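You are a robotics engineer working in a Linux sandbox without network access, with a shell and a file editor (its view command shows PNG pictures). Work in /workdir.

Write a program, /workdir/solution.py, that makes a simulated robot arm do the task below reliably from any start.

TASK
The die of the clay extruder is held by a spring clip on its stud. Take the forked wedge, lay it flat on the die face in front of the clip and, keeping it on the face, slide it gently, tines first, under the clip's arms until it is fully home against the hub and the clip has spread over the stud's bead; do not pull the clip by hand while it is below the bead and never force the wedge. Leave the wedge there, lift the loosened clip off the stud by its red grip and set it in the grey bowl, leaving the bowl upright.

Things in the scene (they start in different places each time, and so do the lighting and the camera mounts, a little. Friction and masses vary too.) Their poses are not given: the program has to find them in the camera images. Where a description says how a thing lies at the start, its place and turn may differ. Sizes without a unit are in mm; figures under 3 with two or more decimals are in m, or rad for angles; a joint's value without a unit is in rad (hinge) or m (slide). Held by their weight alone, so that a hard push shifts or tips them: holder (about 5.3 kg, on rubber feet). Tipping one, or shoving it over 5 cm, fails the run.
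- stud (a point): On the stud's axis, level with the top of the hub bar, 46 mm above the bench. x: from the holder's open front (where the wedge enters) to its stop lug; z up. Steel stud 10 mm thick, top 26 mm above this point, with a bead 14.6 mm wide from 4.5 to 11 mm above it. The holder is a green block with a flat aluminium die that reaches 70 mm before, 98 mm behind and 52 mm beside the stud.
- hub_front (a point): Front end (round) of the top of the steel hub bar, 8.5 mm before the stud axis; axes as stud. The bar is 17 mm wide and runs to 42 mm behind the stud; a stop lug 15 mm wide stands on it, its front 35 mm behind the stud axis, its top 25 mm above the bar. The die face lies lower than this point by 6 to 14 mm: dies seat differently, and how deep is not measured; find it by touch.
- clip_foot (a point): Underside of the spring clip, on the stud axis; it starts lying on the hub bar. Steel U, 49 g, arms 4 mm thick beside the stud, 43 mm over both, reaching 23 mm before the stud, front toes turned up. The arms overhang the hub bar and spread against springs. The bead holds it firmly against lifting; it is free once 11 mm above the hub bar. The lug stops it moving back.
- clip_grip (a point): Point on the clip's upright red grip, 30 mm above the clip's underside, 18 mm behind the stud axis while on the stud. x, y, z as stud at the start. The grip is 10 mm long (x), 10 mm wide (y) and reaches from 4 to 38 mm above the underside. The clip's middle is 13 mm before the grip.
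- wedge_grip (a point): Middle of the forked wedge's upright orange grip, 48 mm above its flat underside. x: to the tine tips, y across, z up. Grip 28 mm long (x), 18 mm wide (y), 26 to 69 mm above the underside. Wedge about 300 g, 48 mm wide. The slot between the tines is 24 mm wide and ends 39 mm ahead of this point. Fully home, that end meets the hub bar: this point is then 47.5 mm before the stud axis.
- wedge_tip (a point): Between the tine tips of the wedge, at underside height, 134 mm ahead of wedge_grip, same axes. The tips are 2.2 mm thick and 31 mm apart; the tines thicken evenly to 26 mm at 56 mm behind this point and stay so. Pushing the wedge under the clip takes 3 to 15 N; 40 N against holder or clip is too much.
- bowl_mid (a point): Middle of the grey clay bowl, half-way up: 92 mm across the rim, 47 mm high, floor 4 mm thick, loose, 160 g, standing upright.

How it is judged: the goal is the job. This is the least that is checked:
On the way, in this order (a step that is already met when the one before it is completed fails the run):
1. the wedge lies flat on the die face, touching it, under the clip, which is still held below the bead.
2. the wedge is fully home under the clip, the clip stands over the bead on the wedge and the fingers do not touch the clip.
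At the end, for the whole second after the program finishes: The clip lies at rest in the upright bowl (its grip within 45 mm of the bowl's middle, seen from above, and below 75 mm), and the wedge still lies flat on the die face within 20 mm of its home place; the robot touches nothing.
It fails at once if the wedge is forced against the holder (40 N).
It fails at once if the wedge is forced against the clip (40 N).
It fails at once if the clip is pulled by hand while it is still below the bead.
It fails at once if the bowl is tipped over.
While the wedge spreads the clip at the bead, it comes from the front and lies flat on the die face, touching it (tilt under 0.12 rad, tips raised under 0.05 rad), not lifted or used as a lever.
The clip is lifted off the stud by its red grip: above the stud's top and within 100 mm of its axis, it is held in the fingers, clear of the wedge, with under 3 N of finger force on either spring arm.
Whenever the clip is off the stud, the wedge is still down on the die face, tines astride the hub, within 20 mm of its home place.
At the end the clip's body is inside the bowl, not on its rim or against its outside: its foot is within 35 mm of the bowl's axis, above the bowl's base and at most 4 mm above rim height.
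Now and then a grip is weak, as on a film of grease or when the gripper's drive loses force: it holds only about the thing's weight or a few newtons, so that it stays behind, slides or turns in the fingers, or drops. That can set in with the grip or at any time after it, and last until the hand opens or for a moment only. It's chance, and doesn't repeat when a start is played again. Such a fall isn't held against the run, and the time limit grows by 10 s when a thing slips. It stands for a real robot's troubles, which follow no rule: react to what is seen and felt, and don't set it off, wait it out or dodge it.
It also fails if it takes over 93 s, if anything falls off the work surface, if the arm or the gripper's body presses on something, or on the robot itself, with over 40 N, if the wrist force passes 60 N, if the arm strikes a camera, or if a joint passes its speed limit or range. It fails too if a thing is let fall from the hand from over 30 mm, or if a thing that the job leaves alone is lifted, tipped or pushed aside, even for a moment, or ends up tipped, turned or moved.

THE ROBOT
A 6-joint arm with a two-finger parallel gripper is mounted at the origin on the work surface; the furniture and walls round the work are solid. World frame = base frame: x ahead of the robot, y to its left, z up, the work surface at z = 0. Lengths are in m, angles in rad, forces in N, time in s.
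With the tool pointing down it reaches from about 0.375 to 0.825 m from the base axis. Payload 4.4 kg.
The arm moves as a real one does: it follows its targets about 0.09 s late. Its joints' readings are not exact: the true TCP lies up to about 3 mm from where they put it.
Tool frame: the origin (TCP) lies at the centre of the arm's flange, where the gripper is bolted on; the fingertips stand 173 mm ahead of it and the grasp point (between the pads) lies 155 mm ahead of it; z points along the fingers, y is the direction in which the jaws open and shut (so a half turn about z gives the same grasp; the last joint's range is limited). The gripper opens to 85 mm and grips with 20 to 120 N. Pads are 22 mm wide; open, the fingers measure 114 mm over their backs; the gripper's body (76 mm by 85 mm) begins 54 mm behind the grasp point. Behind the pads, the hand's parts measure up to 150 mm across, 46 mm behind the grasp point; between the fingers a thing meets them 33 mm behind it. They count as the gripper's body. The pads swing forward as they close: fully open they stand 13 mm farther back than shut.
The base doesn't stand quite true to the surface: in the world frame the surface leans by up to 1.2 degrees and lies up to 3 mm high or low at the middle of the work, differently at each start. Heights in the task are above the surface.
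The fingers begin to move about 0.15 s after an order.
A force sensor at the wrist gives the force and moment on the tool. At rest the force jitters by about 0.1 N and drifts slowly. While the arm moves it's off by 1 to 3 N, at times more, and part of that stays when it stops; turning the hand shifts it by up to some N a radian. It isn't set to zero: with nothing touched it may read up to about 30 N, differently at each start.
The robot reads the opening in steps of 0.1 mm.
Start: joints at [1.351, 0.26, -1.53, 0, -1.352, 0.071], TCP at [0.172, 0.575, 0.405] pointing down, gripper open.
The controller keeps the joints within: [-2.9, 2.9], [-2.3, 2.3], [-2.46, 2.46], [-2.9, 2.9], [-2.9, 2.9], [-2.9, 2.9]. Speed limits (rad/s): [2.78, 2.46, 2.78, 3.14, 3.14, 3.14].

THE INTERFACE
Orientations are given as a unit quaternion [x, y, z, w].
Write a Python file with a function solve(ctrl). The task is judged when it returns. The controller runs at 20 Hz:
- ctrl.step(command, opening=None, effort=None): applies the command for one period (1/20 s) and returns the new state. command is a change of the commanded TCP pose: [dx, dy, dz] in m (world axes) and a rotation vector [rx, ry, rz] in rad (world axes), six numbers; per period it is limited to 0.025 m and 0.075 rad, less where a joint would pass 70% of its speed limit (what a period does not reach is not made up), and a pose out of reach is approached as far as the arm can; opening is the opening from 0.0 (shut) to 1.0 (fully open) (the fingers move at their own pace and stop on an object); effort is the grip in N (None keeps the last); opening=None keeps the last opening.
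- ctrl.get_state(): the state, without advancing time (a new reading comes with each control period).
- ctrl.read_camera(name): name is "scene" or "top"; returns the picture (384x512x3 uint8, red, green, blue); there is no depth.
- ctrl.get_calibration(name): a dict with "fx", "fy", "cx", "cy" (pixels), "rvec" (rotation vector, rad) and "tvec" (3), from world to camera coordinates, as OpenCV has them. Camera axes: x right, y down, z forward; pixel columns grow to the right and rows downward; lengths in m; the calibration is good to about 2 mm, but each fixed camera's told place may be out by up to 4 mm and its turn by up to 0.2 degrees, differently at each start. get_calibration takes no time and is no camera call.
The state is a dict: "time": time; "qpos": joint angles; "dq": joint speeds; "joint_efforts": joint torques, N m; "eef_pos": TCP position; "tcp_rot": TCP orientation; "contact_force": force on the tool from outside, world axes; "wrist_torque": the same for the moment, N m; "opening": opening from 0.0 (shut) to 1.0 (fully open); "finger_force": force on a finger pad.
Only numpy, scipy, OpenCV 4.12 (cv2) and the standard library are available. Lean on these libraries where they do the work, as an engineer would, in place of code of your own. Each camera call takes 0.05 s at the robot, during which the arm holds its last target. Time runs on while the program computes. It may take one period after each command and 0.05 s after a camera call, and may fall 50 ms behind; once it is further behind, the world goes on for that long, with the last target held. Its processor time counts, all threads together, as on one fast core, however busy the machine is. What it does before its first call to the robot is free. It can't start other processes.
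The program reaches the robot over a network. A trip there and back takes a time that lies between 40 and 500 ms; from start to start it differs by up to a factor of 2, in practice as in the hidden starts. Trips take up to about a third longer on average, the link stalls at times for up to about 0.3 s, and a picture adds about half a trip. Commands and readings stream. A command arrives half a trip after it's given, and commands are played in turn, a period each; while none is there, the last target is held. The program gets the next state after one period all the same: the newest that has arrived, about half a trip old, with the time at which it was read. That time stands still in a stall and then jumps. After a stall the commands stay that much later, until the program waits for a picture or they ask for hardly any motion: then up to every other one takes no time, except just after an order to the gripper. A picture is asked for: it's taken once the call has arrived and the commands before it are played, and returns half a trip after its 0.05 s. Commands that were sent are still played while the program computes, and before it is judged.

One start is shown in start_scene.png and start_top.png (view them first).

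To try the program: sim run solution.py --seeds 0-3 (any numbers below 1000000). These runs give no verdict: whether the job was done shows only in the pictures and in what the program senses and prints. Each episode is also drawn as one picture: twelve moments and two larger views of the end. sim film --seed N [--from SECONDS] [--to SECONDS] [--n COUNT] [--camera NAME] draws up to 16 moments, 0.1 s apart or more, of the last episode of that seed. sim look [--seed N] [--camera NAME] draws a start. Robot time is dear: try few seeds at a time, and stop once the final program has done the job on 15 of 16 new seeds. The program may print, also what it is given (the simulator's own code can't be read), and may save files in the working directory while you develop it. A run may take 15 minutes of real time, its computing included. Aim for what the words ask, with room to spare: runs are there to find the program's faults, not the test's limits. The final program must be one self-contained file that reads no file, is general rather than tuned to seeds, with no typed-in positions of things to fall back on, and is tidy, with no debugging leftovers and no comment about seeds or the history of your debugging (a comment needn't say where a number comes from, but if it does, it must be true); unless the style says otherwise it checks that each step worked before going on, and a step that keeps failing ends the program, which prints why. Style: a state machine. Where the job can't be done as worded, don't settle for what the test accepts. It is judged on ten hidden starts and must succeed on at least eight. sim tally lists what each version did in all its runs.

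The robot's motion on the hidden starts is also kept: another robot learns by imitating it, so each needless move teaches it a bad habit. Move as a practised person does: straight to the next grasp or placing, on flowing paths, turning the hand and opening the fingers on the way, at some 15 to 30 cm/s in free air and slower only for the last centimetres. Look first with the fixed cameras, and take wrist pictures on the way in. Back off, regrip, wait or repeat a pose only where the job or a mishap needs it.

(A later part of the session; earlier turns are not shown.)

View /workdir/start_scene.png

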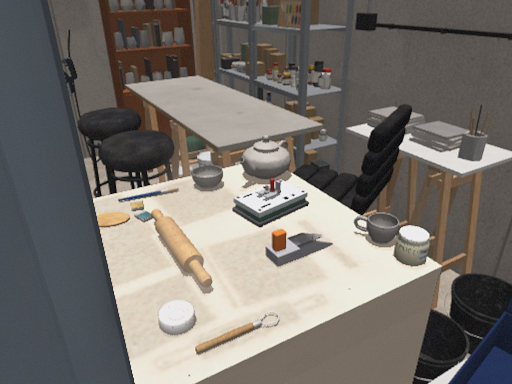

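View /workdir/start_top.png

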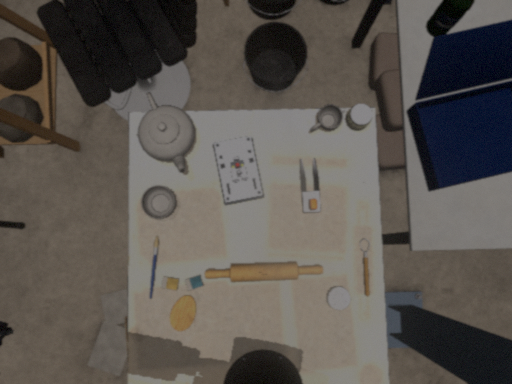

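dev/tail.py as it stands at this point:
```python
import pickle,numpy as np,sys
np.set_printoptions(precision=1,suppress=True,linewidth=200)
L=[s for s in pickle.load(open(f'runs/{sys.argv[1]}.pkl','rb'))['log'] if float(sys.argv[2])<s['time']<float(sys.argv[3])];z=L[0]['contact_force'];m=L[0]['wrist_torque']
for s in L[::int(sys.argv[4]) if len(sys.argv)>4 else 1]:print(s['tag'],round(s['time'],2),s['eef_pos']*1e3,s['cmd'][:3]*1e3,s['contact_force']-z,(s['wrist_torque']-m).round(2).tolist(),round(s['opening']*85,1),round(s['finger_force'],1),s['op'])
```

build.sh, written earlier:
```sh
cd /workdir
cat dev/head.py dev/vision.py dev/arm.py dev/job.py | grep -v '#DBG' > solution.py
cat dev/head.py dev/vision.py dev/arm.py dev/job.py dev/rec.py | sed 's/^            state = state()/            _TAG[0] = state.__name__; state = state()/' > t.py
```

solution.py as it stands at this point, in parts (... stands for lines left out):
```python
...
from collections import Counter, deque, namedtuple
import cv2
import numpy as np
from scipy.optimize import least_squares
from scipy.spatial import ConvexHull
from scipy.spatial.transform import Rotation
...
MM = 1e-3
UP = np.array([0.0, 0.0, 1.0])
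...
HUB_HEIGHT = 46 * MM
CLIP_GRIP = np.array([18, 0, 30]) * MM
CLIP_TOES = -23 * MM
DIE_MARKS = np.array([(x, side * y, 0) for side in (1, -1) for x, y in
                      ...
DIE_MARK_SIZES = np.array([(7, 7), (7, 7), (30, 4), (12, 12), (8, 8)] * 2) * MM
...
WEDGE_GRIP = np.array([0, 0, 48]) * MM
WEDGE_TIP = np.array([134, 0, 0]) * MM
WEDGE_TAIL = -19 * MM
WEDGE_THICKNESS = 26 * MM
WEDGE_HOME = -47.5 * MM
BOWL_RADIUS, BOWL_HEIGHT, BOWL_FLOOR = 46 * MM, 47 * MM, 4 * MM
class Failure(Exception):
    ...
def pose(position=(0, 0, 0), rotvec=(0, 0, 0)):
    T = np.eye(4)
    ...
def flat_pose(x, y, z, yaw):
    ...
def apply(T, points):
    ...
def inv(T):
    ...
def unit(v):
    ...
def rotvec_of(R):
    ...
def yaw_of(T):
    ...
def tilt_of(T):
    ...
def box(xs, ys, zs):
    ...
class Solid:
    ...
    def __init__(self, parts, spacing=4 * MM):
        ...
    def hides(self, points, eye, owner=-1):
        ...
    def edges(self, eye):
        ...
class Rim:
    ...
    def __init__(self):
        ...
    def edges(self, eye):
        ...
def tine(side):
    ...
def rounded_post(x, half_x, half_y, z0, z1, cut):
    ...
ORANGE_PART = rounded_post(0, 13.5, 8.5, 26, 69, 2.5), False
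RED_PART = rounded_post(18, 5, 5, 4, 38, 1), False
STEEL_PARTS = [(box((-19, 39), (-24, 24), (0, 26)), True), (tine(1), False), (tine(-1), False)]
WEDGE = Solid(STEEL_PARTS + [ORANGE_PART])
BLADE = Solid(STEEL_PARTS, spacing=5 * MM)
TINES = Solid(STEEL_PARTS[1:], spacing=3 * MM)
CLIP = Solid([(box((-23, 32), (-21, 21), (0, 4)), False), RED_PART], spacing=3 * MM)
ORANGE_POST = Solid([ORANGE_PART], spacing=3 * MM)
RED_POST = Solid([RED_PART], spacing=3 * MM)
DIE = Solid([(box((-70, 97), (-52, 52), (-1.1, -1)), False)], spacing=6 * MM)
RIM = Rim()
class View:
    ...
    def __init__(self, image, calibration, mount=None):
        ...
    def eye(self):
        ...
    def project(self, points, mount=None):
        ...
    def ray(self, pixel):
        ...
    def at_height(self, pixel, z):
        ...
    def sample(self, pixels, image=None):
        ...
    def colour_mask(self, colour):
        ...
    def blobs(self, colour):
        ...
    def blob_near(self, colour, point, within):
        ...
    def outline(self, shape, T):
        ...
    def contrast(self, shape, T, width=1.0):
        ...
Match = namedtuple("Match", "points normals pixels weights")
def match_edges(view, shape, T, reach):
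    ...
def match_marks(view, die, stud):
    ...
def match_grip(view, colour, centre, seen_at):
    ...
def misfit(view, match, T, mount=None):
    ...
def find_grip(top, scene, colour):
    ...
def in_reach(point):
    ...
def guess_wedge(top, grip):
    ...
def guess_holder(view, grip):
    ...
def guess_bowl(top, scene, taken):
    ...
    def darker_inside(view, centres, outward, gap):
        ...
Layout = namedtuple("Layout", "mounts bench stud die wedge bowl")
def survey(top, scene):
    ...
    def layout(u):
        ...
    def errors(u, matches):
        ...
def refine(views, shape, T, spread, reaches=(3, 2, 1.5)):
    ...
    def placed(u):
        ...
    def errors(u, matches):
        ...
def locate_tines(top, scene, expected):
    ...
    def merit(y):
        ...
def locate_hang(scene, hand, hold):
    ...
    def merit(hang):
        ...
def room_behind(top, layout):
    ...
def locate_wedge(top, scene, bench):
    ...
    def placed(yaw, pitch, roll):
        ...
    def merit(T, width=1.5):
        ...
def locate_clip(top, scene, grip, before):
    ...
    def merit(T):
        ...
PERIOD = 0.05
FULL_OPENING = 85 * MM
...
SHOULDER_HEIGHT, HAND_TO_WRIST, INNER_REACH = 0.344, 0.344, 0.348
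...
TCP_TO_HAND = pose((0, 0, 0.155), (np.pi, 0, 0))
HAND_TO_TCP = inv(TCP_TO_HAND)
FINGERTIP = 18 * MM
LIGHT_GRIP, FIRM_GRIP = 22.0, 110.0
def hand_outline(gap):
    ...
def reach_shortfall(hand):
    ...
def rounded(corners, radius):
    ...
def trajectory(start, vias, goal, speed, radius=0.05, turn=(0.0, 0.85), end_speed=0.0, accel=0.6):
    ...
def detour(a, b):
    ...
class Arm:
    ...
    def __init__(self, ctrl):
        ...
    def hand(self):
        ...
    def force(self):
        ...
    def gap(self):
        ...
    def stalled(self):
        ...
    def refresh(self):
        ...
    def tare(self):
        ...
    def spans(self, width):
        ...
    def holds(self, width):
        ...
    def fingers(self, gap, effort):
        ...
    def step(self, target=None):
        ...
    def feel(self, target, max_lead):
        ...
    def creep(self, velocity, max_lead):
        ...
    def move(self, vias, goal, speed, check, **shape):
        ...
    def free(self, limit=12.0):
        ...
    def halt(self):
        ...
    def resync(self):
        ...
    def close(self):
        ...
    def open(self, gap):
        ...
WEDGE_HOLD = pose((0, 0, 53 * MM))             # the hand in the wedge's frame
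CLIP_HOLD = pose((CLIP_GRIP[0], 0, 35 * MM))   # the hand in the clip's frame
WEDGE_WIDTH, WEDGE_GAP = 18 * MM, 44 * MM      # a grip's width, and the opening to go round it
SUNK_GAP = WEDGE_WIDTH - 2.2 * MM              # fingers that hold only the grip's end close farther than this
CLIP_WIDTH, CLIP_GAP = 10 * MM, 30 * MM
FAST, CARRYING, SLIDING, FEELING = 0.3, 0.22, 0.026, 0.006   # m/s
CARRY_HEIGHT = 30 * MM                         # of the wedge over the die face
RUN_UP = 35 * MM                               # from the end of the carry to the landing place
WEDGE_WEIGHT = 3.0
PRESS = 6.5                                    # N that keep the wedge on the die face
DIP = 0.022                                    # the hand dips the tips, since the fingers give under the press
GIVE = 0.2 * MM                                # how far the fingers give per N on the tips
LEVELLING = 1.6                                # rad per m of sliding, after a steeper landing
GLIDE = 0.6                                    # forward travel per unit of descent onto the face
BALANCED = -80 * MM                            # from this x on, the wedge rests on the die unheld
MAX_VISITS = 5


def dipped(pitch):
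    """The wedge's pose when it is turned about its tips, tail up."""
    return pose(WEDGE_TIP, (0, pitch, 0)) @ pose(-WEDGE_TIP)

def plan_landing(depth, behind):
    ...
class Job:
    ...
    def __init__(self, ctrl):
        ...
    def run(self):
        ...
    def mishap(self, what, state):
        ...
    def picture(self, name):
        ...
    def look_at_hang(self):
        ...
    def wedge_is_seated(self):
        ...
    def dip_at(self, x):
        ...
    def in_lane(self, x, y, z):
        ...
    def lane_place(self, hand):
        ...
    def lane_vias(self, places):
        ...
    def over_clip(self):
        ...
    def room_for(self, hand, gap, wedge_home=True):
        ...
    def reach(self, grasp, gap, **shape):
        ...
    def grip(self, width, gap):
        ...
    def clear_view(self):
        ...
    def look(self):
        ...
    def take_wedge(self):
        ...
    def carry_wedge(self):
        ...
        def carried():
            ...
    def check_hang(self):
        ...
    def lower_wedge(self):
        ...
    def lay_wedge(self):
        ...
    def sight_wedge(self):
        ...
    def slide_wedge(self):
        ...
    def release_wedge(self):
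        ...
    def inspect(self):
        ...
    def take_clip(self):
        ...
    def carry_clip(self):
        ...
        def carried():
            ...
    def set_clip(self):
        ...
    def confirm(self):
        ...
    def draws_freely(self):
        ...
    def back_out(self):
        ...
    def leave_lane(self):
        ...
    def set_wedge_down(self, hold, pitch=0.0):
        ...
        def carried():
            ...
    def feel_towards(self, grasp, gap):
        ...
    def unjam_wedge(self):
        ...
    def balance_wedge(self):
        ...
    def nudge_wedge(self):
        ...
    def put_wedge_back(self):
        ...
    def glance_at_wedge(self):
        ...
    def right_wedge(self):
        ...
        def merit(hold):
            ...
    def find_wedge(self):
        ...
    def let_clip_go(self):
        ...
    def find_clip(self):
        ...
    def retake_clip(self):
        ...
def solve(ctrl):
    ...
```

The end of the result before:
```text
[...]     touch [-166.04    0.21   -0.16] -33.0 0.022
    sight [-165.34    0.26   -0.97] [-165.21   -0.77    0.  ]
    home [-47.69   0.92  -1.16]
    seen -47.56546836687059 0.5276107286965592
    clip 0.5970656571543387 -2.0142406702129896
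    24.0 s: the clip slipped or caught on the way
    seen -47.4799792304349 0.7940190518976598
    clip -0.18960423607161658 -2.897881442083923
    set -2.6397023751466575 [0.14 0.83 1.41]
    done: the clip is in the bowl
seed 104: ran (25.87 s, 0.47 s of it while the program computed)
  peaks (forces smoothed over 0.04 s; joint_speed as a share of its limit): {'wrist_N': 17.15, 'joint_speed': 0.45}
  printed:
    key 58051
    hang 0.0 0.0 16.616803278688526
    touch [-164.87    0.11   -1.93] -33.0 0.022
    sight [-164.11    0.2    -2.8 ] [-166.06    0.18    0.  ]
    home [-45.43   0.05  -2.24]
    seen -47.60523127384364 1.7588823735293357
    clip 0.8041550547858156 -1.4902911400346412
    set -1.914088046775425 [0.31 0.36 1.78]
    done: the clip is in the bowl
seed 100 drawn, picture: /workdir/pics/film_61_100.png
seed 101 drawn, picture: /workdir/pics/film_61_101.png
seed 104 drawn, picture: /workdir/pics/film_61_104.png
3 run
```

```bash
cd /workdir && python3 dev/tail.py 13327 14.2 15.4; echo; python3 dev/tail.py 45823 23.0 24.4; python3 dev/plot.py 58051 4 12 /tmp/p.png; python3 dev/plot.py 13327 6 14 /tmp/q.png
```

View /tmp/p.png

```text
take_wedge 14.22 [395.9 151.5 202.9] [0. 0. 0.] [0. 0. 0.] [0.0, 0.0, 0.0] 33.2 0.0 None
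take_wedge 14.27 [396.  151.4 202.9] [0. 0. 0.] [ 0.3 -0.3  0.4] [-0.02, 0.0, 0.01] 25.8 0.0 None
take_wedge 14.32 [396.  151.3 202.9] [0. 0. 0.] [-0.1  4.5  9.7] [0.36, 0.08, -0.25] 18.5 15.7 None
carry_wedge 14.37 [396.2 151.  202.9] [0.  0.  0.8] [-0.7  2.2  9.5] [0.42, 0.14, 0.03] 17.7 21.4 None
carry_wedge 14.42 [396.2 150.9 202.9] [0. 0. 2.] [-0.8  2.   9.6] [0.37, 0.17, 0.04] 17.7 21.4 None
carry_wedge 14.47 [396.2 150.9 202.9] [0.  0.  3.6] [-1.1  1.9  9.6] [0.36, 0.17, 0.04] 17.7 21.4 None
carry_wedge 14.52 [396.2 150.8 202.9] [0. 0. 5.] [0.4 1.9 0.4] [0.3, -0.09, 0.11] 17.7 22.4 None
carry_wedge 14.57 [396.2 150.8 203.2] [0.  0.  6.4] [ 0.9  0.8 -1.7] [0.08, -0.12, 0.02] 17.7 21.8 None
carry_wedge 14.62 [395.1 150.2 204.7] [0.  0.  7.9] [ 0.3  0.1 -1.8] [0.09, -0.09, 0.01] 17.7 20.6 None
carry_wedge 14.66 [393.8 149.4 207.1] [-0.  -0.   9.3] [-0.5  0.  -2.1] [0.08, -0.03, -0.0] 17.7 19.0 0.0
carry_wedge 14.72 [392.2 148.5 212.9] [-0.5 -0.9  9. ] [-1.1 -0.4 -1.9] [0.1, -0.04, 0.0] 17.7 15.5 None
carry_wedge 14.77 [391.  147.9 219.8] [-1.4 -2.5  7.4] [-0.4  0.3 -1.6] [0.11, -0.01, -0.0] 17.7 12.2 None
carry_wedge 14.82 [390.6 147.4 228.6] [-2.2 -4.1  6.1] [-0.8  0.  -1.6] [-0.01, 0.02, -0.01] 17.5 12.2 None
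carry_wedge 14.87 [390.7 146.8 238.5] [-3.1 -5.8  5. ] [ 0.2  1.4 -0.2] [0.03, 0.0, -0.01] 15.8 0.0 None
put_wedge_back 14.92 [390.7 145.2 248. ] [0. 0. 0.] [0.2 1.6 0.2] [0.04, -0.01, -0.01] 7.8 0.0 None
put_wedge_back 14.97 [390.7 142.4 257. ] [0. 0. 0.] [0.2 1.5 0.5] [-0.0, 0.02, -0.01] 0.7 0.0 None
put_wedge_back 15.01 [391.1 139.9 263.7] [0. 0. 0.] [0.7 0.2 1. ] [-0.04, 0.02, -0.01] 0.0 0.0 None
put_wedge_back 15.06 [391.5 138.  269.3] [0. 0. 0.] [ 0.4 -0.6  1.7] [-0.02, -0.0, 0.0] 0.0 0.0 None
put_wedge_back 15.12 [391.5 137.2 271.8] [0. 0. 0.] [ 0.5 -0.2  1.6] [-0.0, -0.01, -0.0] 0.0 0.0 None
put_wedge_back 15.17 [390.9 137.1 271.2] [0. 0. 0.] [0.2 0.3 0.7] [0.02, 0.01, 0.0] 0.0 0.0 None
put_wedge_back 15.22 [390.4 137.  269.5] [0. 0. 0.] [0.3 0.2 0.1] [-0.01, 0.02, -0.01] 0.0 0.0 0.5176470588235293
put_wedge_back 15.27 [389.9 136.7 267.3] [0. 0. 0.] [ 0.1 -0.2  0.8] [-0.0, 0.0, -0.0] 0.0 0.0 None
put_wedge_back 15.32 [389.4 136.5 265.1] [0. 0. 0.] [-0.   0.   0.3] [-0.01, 0.01, -0.01] 0.0 0.0 None
put_wedge_back 15.37 [389.  136.3 263.3] [0. 0. 0.] [0.  0.1 0.4] [-0.02, 0.01, -0.01] 0.0 0.0 None

take_clip 23.02 [630.2 -25.6 249.8] [0. 0. 0.] [0. 0. 0.] [0.0, 0.0, 0.0] 30.0 0.0 None
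take_clip 23.08 [630.5 -25.6 249. ] [0. 0. 0.] [-0.2 -0.1  0.2] [0.0, -0.02, -0.01] 30.0 0.0 0.0
take_clip 23.12 [630.6 -25.6 248.7] [0. 0. 0.] [-0.1  0.1  0.3] [0.0, -0.01, -0.01] 30.0 0.0 None
take_clip 23.18 [630.6 -25.6 248.5] [0. 0. 0.] [-0.3  0.1  0.2] [-0.01, -0.01, -0.01] 30.0 0.0 None
take_clip 23.23 [630.5 -25.6 248.5] [0. 0. 0.] [-0.2  0.1  0.2] [-0.0, -0.01, -0.0] 30.0 0.0 None
take_clip 23.27 [630.5 -25.5 248.4] [0. 0. 0.] [-0.4  0.1  0. ] [0.0, -0.01, -0.01] 27.6 0.0 None
take_clip 23.33 [630.5 -25.6 248.4] [0. 0. 0.] [-0.3  0.2  0.1] [0.0, -0.0, -0.01] 19.2 0.0 None
take_clip 23.38 [630.5 -25.6 248.4] [0. 0. 0.] [-0.3 -0.1  0.1] [-0.0, -0.0, -0.01] 13.1 0.0 None
take_clip 23.43 [630.6 -25.6 248.5] [0. 0. 0.] [-0.6 -0.1  3.3] [0.03, 0.05, 0.0] 9.3 24.8 None
carry_clip 23.48 [630.6 -25.6 248.4] [0.  0.  0.7] [-0.6 -0.   3.2] [0.06, 0.04, 0.0] 9.3 24.9 None
carry_clip 23.53 [630.6 -25.6 248.5] [0.  0.  1.3] [-0.6  0.1  3. ] [0.05, 0.05, 0.01] 9.3 24.9 None
carry_clip 23.58 [630.6 -25.6 248.4] [0.  0.  2.4] [0.1 0.1 1.3] [0.01, -0.08, -0.01] 9.3 24.7 None
carry_clip 23.62 [630.5 -25.6 248.4] [0.  0.  3.4] [-0.1  0.   1.7] [0.01, -0.06, -0.02] 9.3 24.7 None
carry_clip 23.68 [630.6 -25.6 248.5] [0.  0.  4.4] [-0.2 -0.1  0.1] [0.01, -0.02, -0.01] 9.8 5.7 None
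carry_clip 23.73 [630.4 -25.6 248.6] [0.1 0.  5.4] [ 0.7 -0.  -0.4] [0.01, -0.08, -0.01] 9.8 4.2 None
carry_clip 23.77 [629.4 -25.6 249.5] [0.1 0.  6.4] [ 1.2  1.3 -0.2] [0.25, -0.13, -0.03] 9.8 4.1 None
carry_clip 23.83 [627.7 -25.6 252.3] [-0.1 -0.6  6.7] [ 0.6  1.6 -1.1] [0.32, -0.12, -0.04] 10.1 3.9 None
carry_clip 23.88 [626.8 -25.7 255.8] [-0.4 -1.7  5.6] [ 0.1  2.3 -1.3] [0.33, -0.09, -0.04] 10.1 3.9 None
carry_clip 23.93 [626.6 -25.7 263.6] [-0.7 -2.6  4.2] [-0.7  1.2 -1.4] [0.11, -0.01, -0.02] 10.1 1.4 None
carry_clip 23.98 [627.2 -26.  270.8] [-1.  -3.5  3. ] [-0.   1.8 -0.9] [0.04, 0.0, -0.0] 9.3 0.0 None
carry_clip 24.02 [628.4 -27.1 280.1] [-1.3 -4.6  1.9] [ 0.3  0.4 -0. ] [0.04, -0.02, -0.01] 1.6 0.0 None
let_clip_go 24.08 [629.5 -29.9 289.8] [0. 0. 0.] [0.9 0.6 0.6] [0.03, -0.03, -0.01] 0.0 0.0 0.3529411764705882
let_clip_go 24.12 [629.7 -32.8 295. ] [0. 0. 0.] [1.2 0.6 1.1] [0.02, -0.04, -0.01] 0.0 0.0 None
let_clip_go 24.18 [629.2 -37.2 299.3] [0. 0. 0.] [-0.3 -1.1  1.1] [-0.04, 0.01, -0.01] 0.0 0.0 None
let_clip_go 24.23 [629.  -39.5 300.8] [0. 0. 0.] [-0.3 -0.7  1.2] [-0.04, -0.0, -0.01] 0.0 0.0 None
let_clip_go 24.28 [628.9 -40.2 300.7] [0. 0. 0.] [-0.3 -0.2  0.3] [-0.02, -0.01, -0.02] 3.6 0.0 None
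let_clip_go 24.33 [628.8 -40.2 300.4] [0. 0. 0.] [-0.5 -0.2  0.3] [-0.01, -0.01, -0.01] 10.8 0.0 None
let_clip_go 24.37 [628.7 -40.2 300. ] [ 0.2  0.7 -0.4] [-0.  -0.4  0.2] [0.0, 0.0, -0.01] 15.7 0.0 None
let_clip_go 24.38 [628.7 -40.2 299.8] [ 0.4  1.8 -1. ] [-0.2 -0.1  0.2] [-0.01, -0.0, -0.02] 16.9 0.0 None
```

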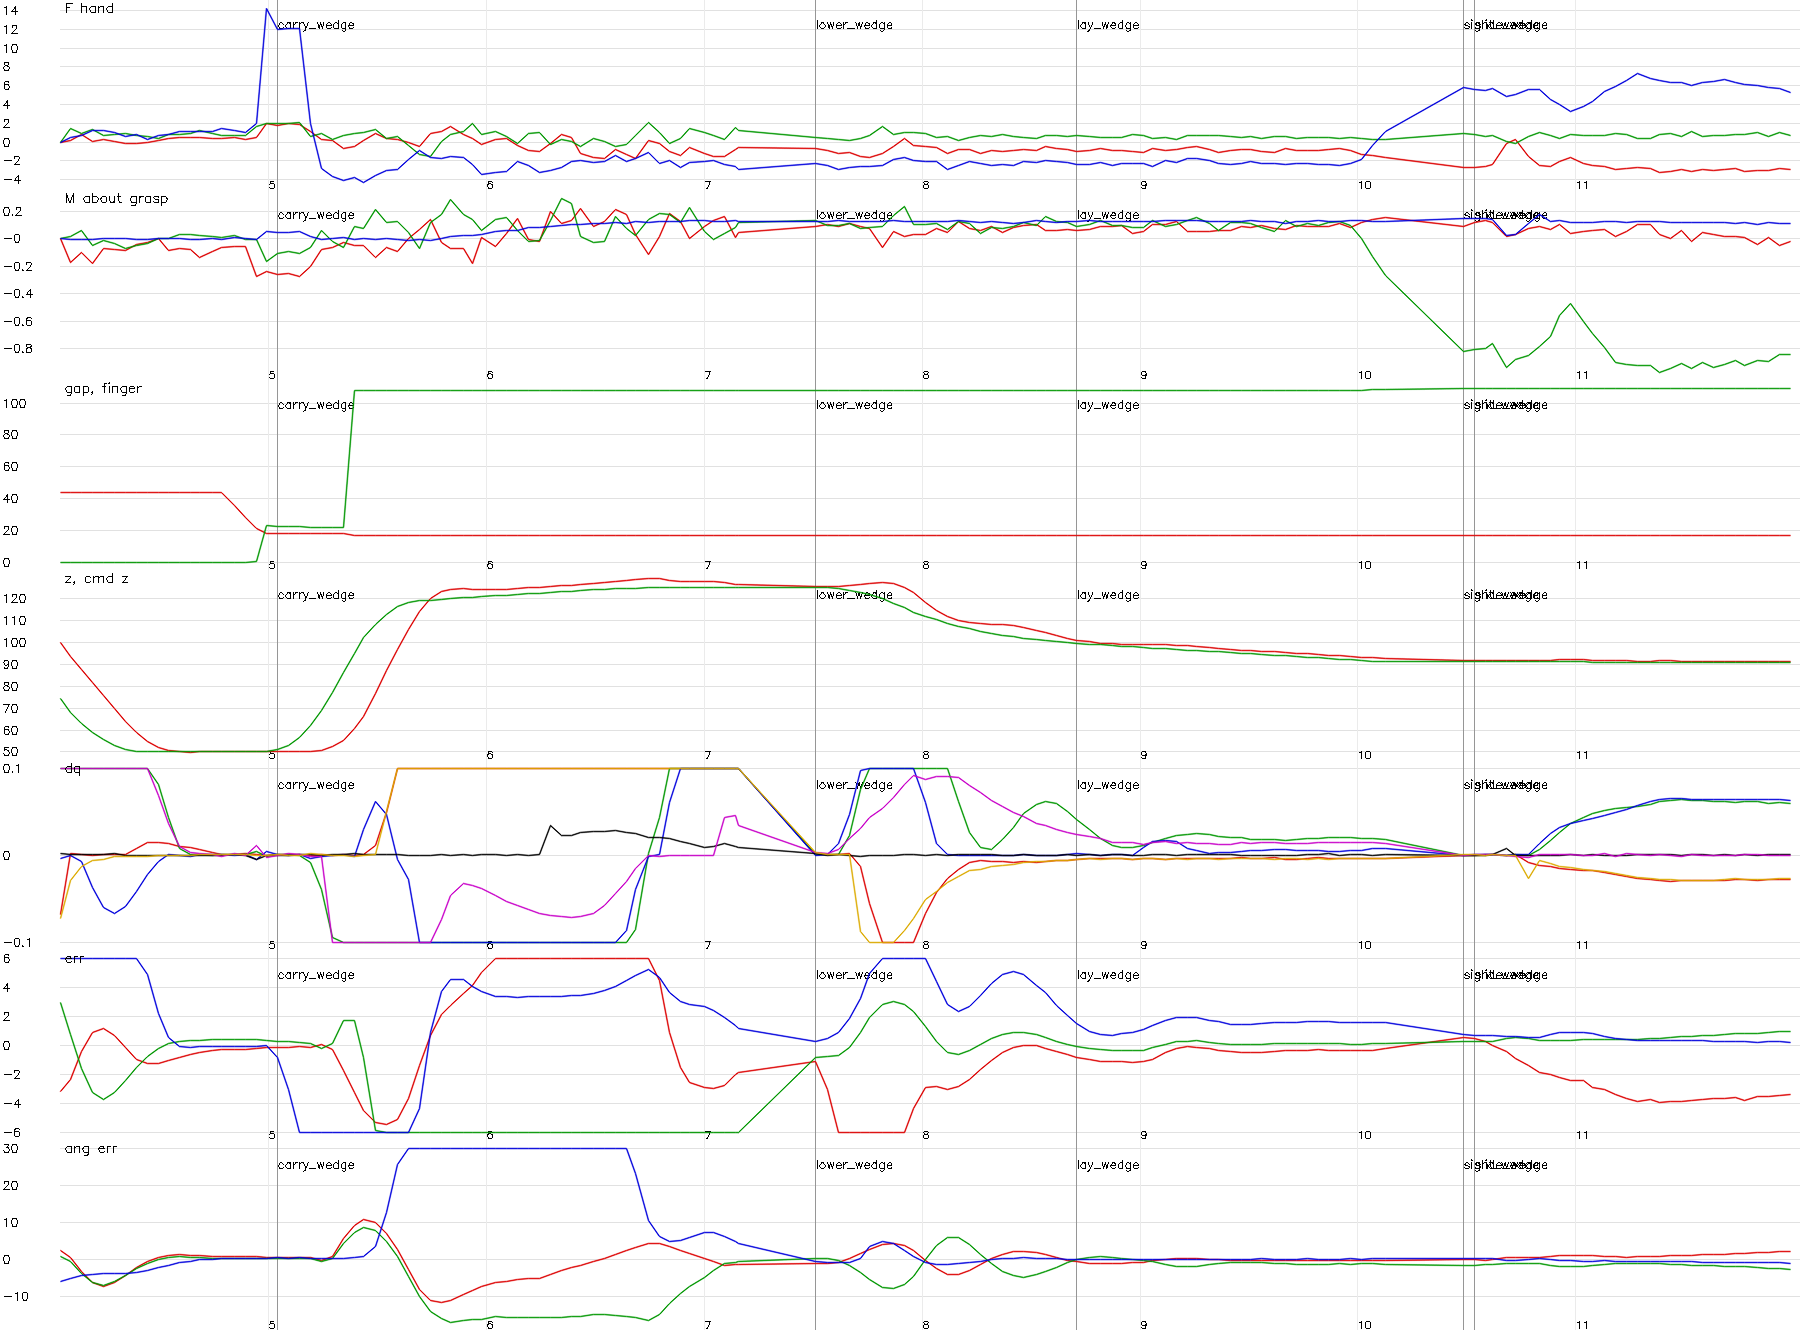

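```bash
cd /workdir && awk 'length>120{print FILENAME": "FNR}' solution.py; grep -n -i "seed\|dbg\|debug" solution.py; sed -n 1,6p solution.py; sim run solution.py --seeds 200-205 2>&1 | tail -50
```

```text
"""Free the extruder's spring clip with the forked wedge and set the clip in the bowl.

Both fixed cameras locate the things once; the die face and the wedge's home are found by
touch. The class Job is the state machine: each state checks its result and names the next.
"""
from collections import Counter, deque, namedtuple
seed 200: ran (25.84 s, 0.51 s of it while the program computed)
  peaks (forces smoothed over 0.04 s; joint_speed as a share of its limit): {'wrist_N': 16.97, 'joint_speed': 0.26}
  printed:
    done: the clip is in the bowl
seed 201: ran (23.82 s, 0.44 s of it while the program computed)
  peaks (forces smoothed over 0.04 s; joint_speed as a share of its limit): {'wrist_N': 13.35, 'joint_speed': 0.21}
  printed:
    done: the clip is in the bowl
seed 202: ran (22.56 s, 0.43 s of it while the program computed)
  peaks (forces smoothed over 0.04 s; joint_speed as a share of its limit): {'wrist_N': 16.26, 'joint_speed': 0.22}
  printed:
    done: the clip is in the bowl
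seed 203: ran (22.86 s, 0.42 s of it while the program computed)
  peaks (forces smoothed over 0.04 s; joint_speed as a share of its limit): {'wrist_N': 17.84, 'joint_speed': 0.25}
  printed:
    done: the clip is in the bowl
seed 204: ran (26.52 s, 0.46 s of it while the program computed)
  peaks (forces smoothed over 0.04 s; joint_speed as a share of its limit): {'wrist_N': 13.11, 'joint_speed': 0.26}
  printed:
    done: the clip is in the bowl
seed 205: ran (25.97 s, 0.49 s of it while the program computed)
  peaks (forces smoothed over 0.04 s; joint_speed as a share of its limit): {'wrist_N': 25.62, 'joint_speed': 0.23}
  printed:
    18.0 s: the clip slipped or caught on the way
    done: the clip is in the bowl
seed 200 drawn, picture: /workdir/pics/film_67_200.png
seed 201 drawn, picture: /workdir/pics/film_67_201.png
seed 202 drawn, picture: /workdir/pics/film_67_202.png
seed 203 drawn, picture: /workdir/pics/film_67_203.png
seed 204 drawn, picture: /workdir/pics/film_67_204.png
seed 205 drawn, picture: /workdir/pics/film_67_205.png
6 run
```

```bash
cd /workdir && cat > dev/ends.py <<'E'
import sys,cv2,numpy as np
ims=[]
for f in sys.argv[1:]:
    im=cv2.imread(f);b=im[675:]
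    t=np.hstack([b[90:400,130:480],b[130:440,700:1150]]);t=cv2.resize(t,None,fx=1.2,fy=1.2,interpolation=cv2.INTER_CUBIC)
    cv2.putText(t,f.split('_')[-1],(5,20),0,.7,(0,255,255),2);ims.append(t)
if len(ims)%2: ims.append(ims[0]*0)
cv2.imwrite('/tmp/e.png',np.vstack([np.hstack(ims[i:i+2]) for i in range(0,len(ims),2)]))
E
python3 dev/ends.py pics/film_67_20[0-5].png; sim film --seed 205 --from 16 --to 22 --n 16
```

View /tmp/e.png

```text
picture: /workdir/pics/part_8_205.png
```

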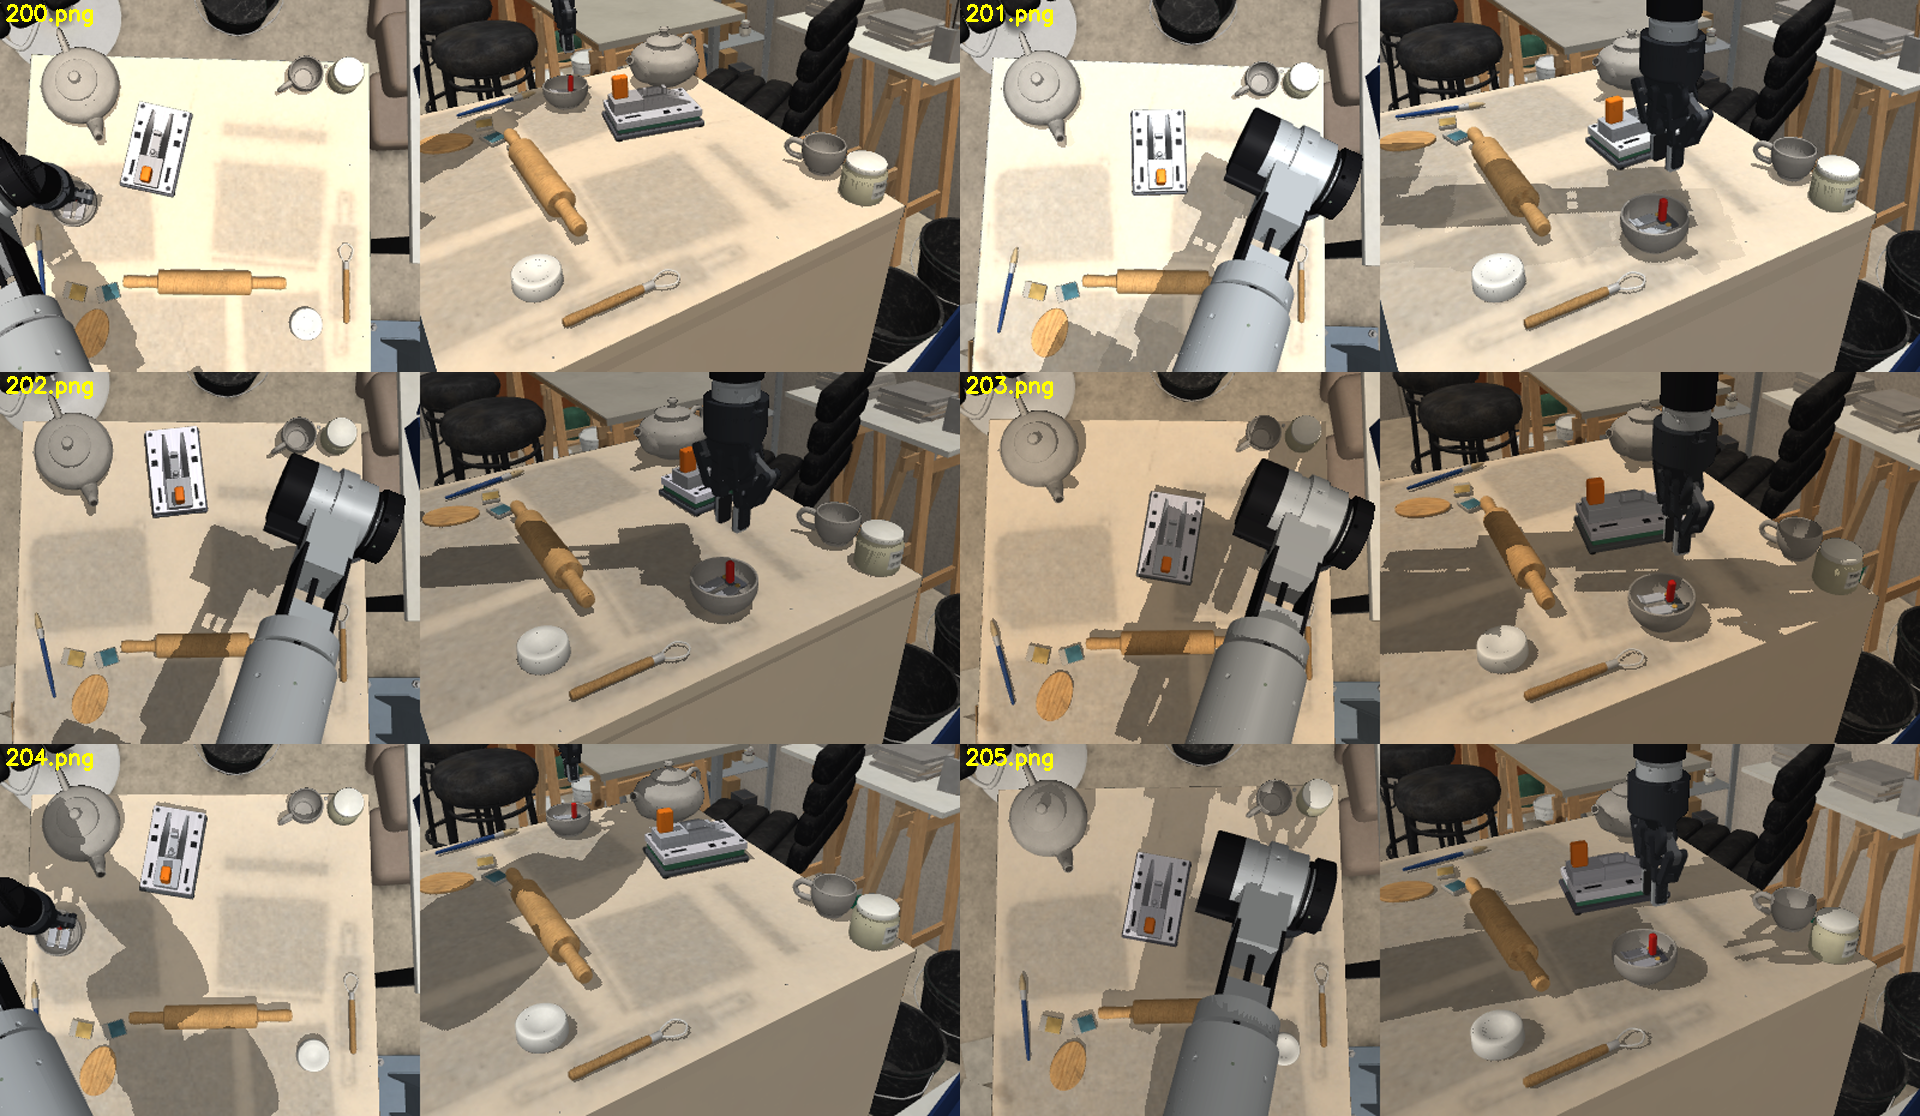

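View /workdir/pics/part_8_205.png

```bash
cd /workdir && sim run solution.py --seeds 206-210 2>&1 | tail -50
```

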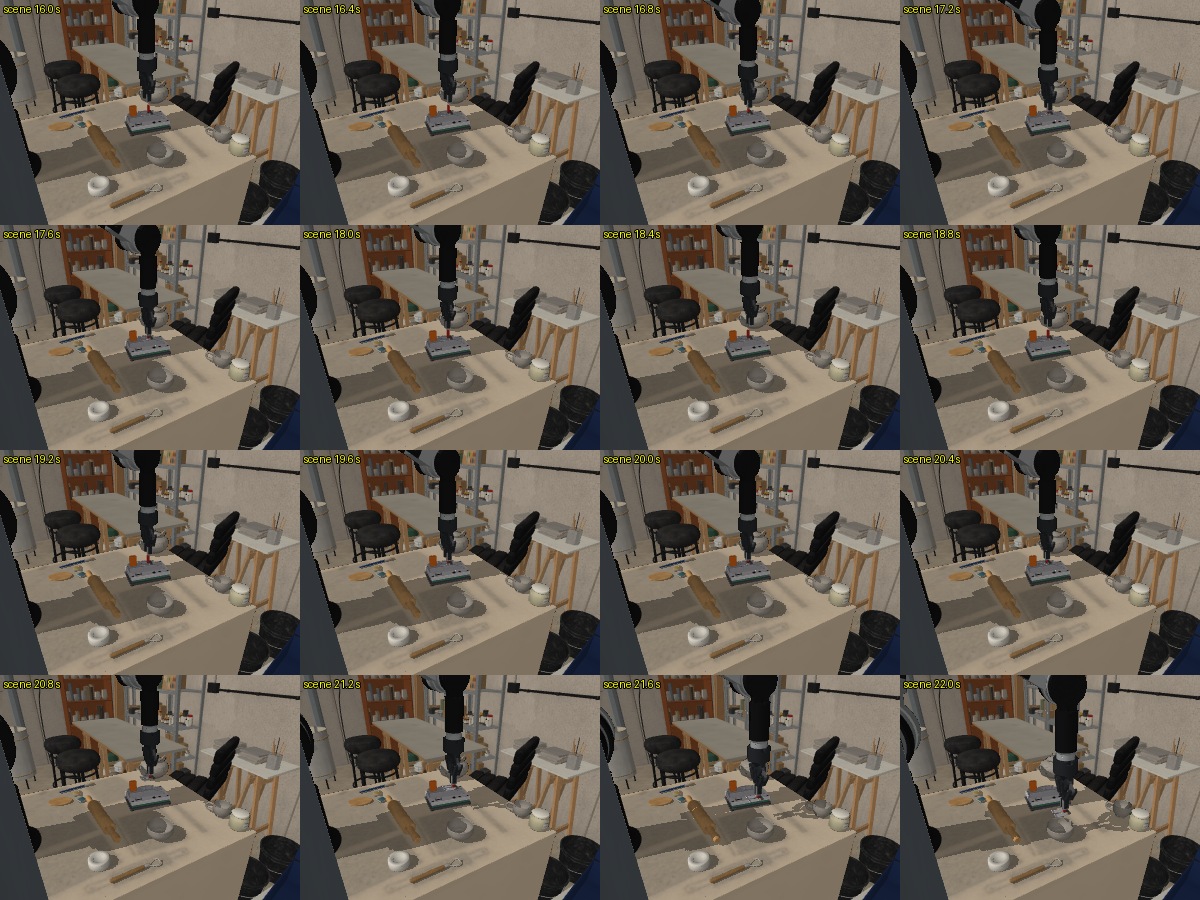

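```text
seed 206: ran (22.9 s, 0.47 s of it while the program computed)
  peaks (forces smoothed over 0.04 s; joint_speed as a share of its limit): {'wrist_N': 17.23, 'joint_speed': 0.21}
  printed:
    done: the clip is in the bowl
seed 207: ran (22.71 s, 0.44 s of it while the program computed)
  peaks (forces smoothed over 0.04 s; joint_speed as a share of its limit): {'wrist_N': 25.04, 'joint_speed': 0.22}
  printed:
    done: the clip is in the bowl
seed 208: ran (26.19 s, 0.49 s of it while the program computed)
  peaks (forces smoothed over 0.04 s; joint_speed as a share of its limit): {'wrist_N': 37.61, 'joint_speed': 0.23}
  printed:
    18.3 s: the clip slipped or caught on the way
    done: the clip is in the bowl
seed 209: ran (37.45 s, 0.71 s of it while the program computed)
  peaks (forces smoothed over 0.04 s; joint_speed as a share of its limit): {'wrist_N': 33.12, 'joint_speed': 0.26}
  printed:
    5.4 s: the wedge slipped on the way
    12.4 s: the wedge slipped on the way
    19.2 s: the wedge slipped on the way
    25.6 s: the wedge slipped on the way
    32.3 s: the wedge slipped on the way
    stopped: the step take_wedge keeps failing
seed 210: ran (23.47 s, 0.41 s of it while the program computed)
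  peaks (forces smoothed over 0.04 s; joint_speed as a share of its limit): {'wrist_N': 12.48, 'joint_speed': 0.24}
  printed:
    done: the clip is in the bowl
seed 206 drawn, picture: /workdir/pics/film_72_206.png
seed 207 drawn, picture: /workdir/pics/film_72_207.png
seed 208 drawn, picture: /workdir/pics/film_72_208.png
seed 209 drawn, picture: /workdir/pics/film_72_209.png
seed 210 drawn, picture: /workdir/pics/film_72_210.png
5 run
```

```bash
cd /workdir && sim film --seed 209 --from 3.8 --to 8 --n 16; sim film --seed 208 --from 15.5 --to 19.5 --n 16; sh dev/build.sh; sed -i 's/^MAX_VISITS = 5/MAX_VISITS = 1/' t.py; sim run t.py --seeds 209,208,207 2>&1 | tail -50
```

```text
picture: /workdir/pics/part_9_209.png
picture: /workdir/pics/part_10_208.png
seed 209: ran (11.04 s, 0.47 s of it while the program computed)
  peaks (forces smoothed over 0.04 s; joint_speed as a share of its limit): {'wrist_N': 26.14, 'joint_speed': 0.23}
  printed:
    key 39965
    5.4 s: the wedge slipped on the way
    hang back 0.05 3.0 16.512295081967213
    glance [-2.62 -2.51 -0.02] [ 0.   -0.   -0.04] 0.6007929444313049 0.7105607986450195
    stopped: the step take_wedge keeps failing
seed 208: ran (7.34 s, 0.44 s of it while the program computed)
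  peaks (forces smoothed over 0.04 s; joint_speed as a share of its limit): {'wrist_N': 10.33, 'joint_speed': 0.21}
  printed:
    key 80802
    4.5 s: the wedge slipped on the way
    glance [-2.53 -4.2   0.03] [-0.    0.   -0.01] 0.5258094668388367 0.6646567583084106
    stopped: the step take_wedge keeps failing
seed 207: ran (22.71 s, 0.48 s of it while the program computed)
  peaks (forces smoothed over 0.04 s; joint_speed as a share of its limit): {'wrist_N': 24.95, 'joint_speed': 0.22}
  printed:
    key 90987
    hang 0.0 -3.0 16.512295081967213
    touch [-158.66   -0.06    0.69] -22.461277983735783 0.09796901512226722
    sight [-156.59   -0.06    0.96] [-153.46    0.42   -0.24]
    home [-48.29   0.11  -0.71]
    seen -47.79613911185604 -0.17641397121874458
    clip -0.16936770842224114 -1.1274898382125087
    set 0.7892461953733498 [-0.29  0.41  1.7 ]
    done: the clip is in the bowl
seed 207 drawn, picture: /workdir/pics/film_75_207.png
seed 208 drawn, picture: /workdir/pics/film_75_208.png
seed 209 drawn, picture: /workdir/pics/film_75_209.png
3 run
```

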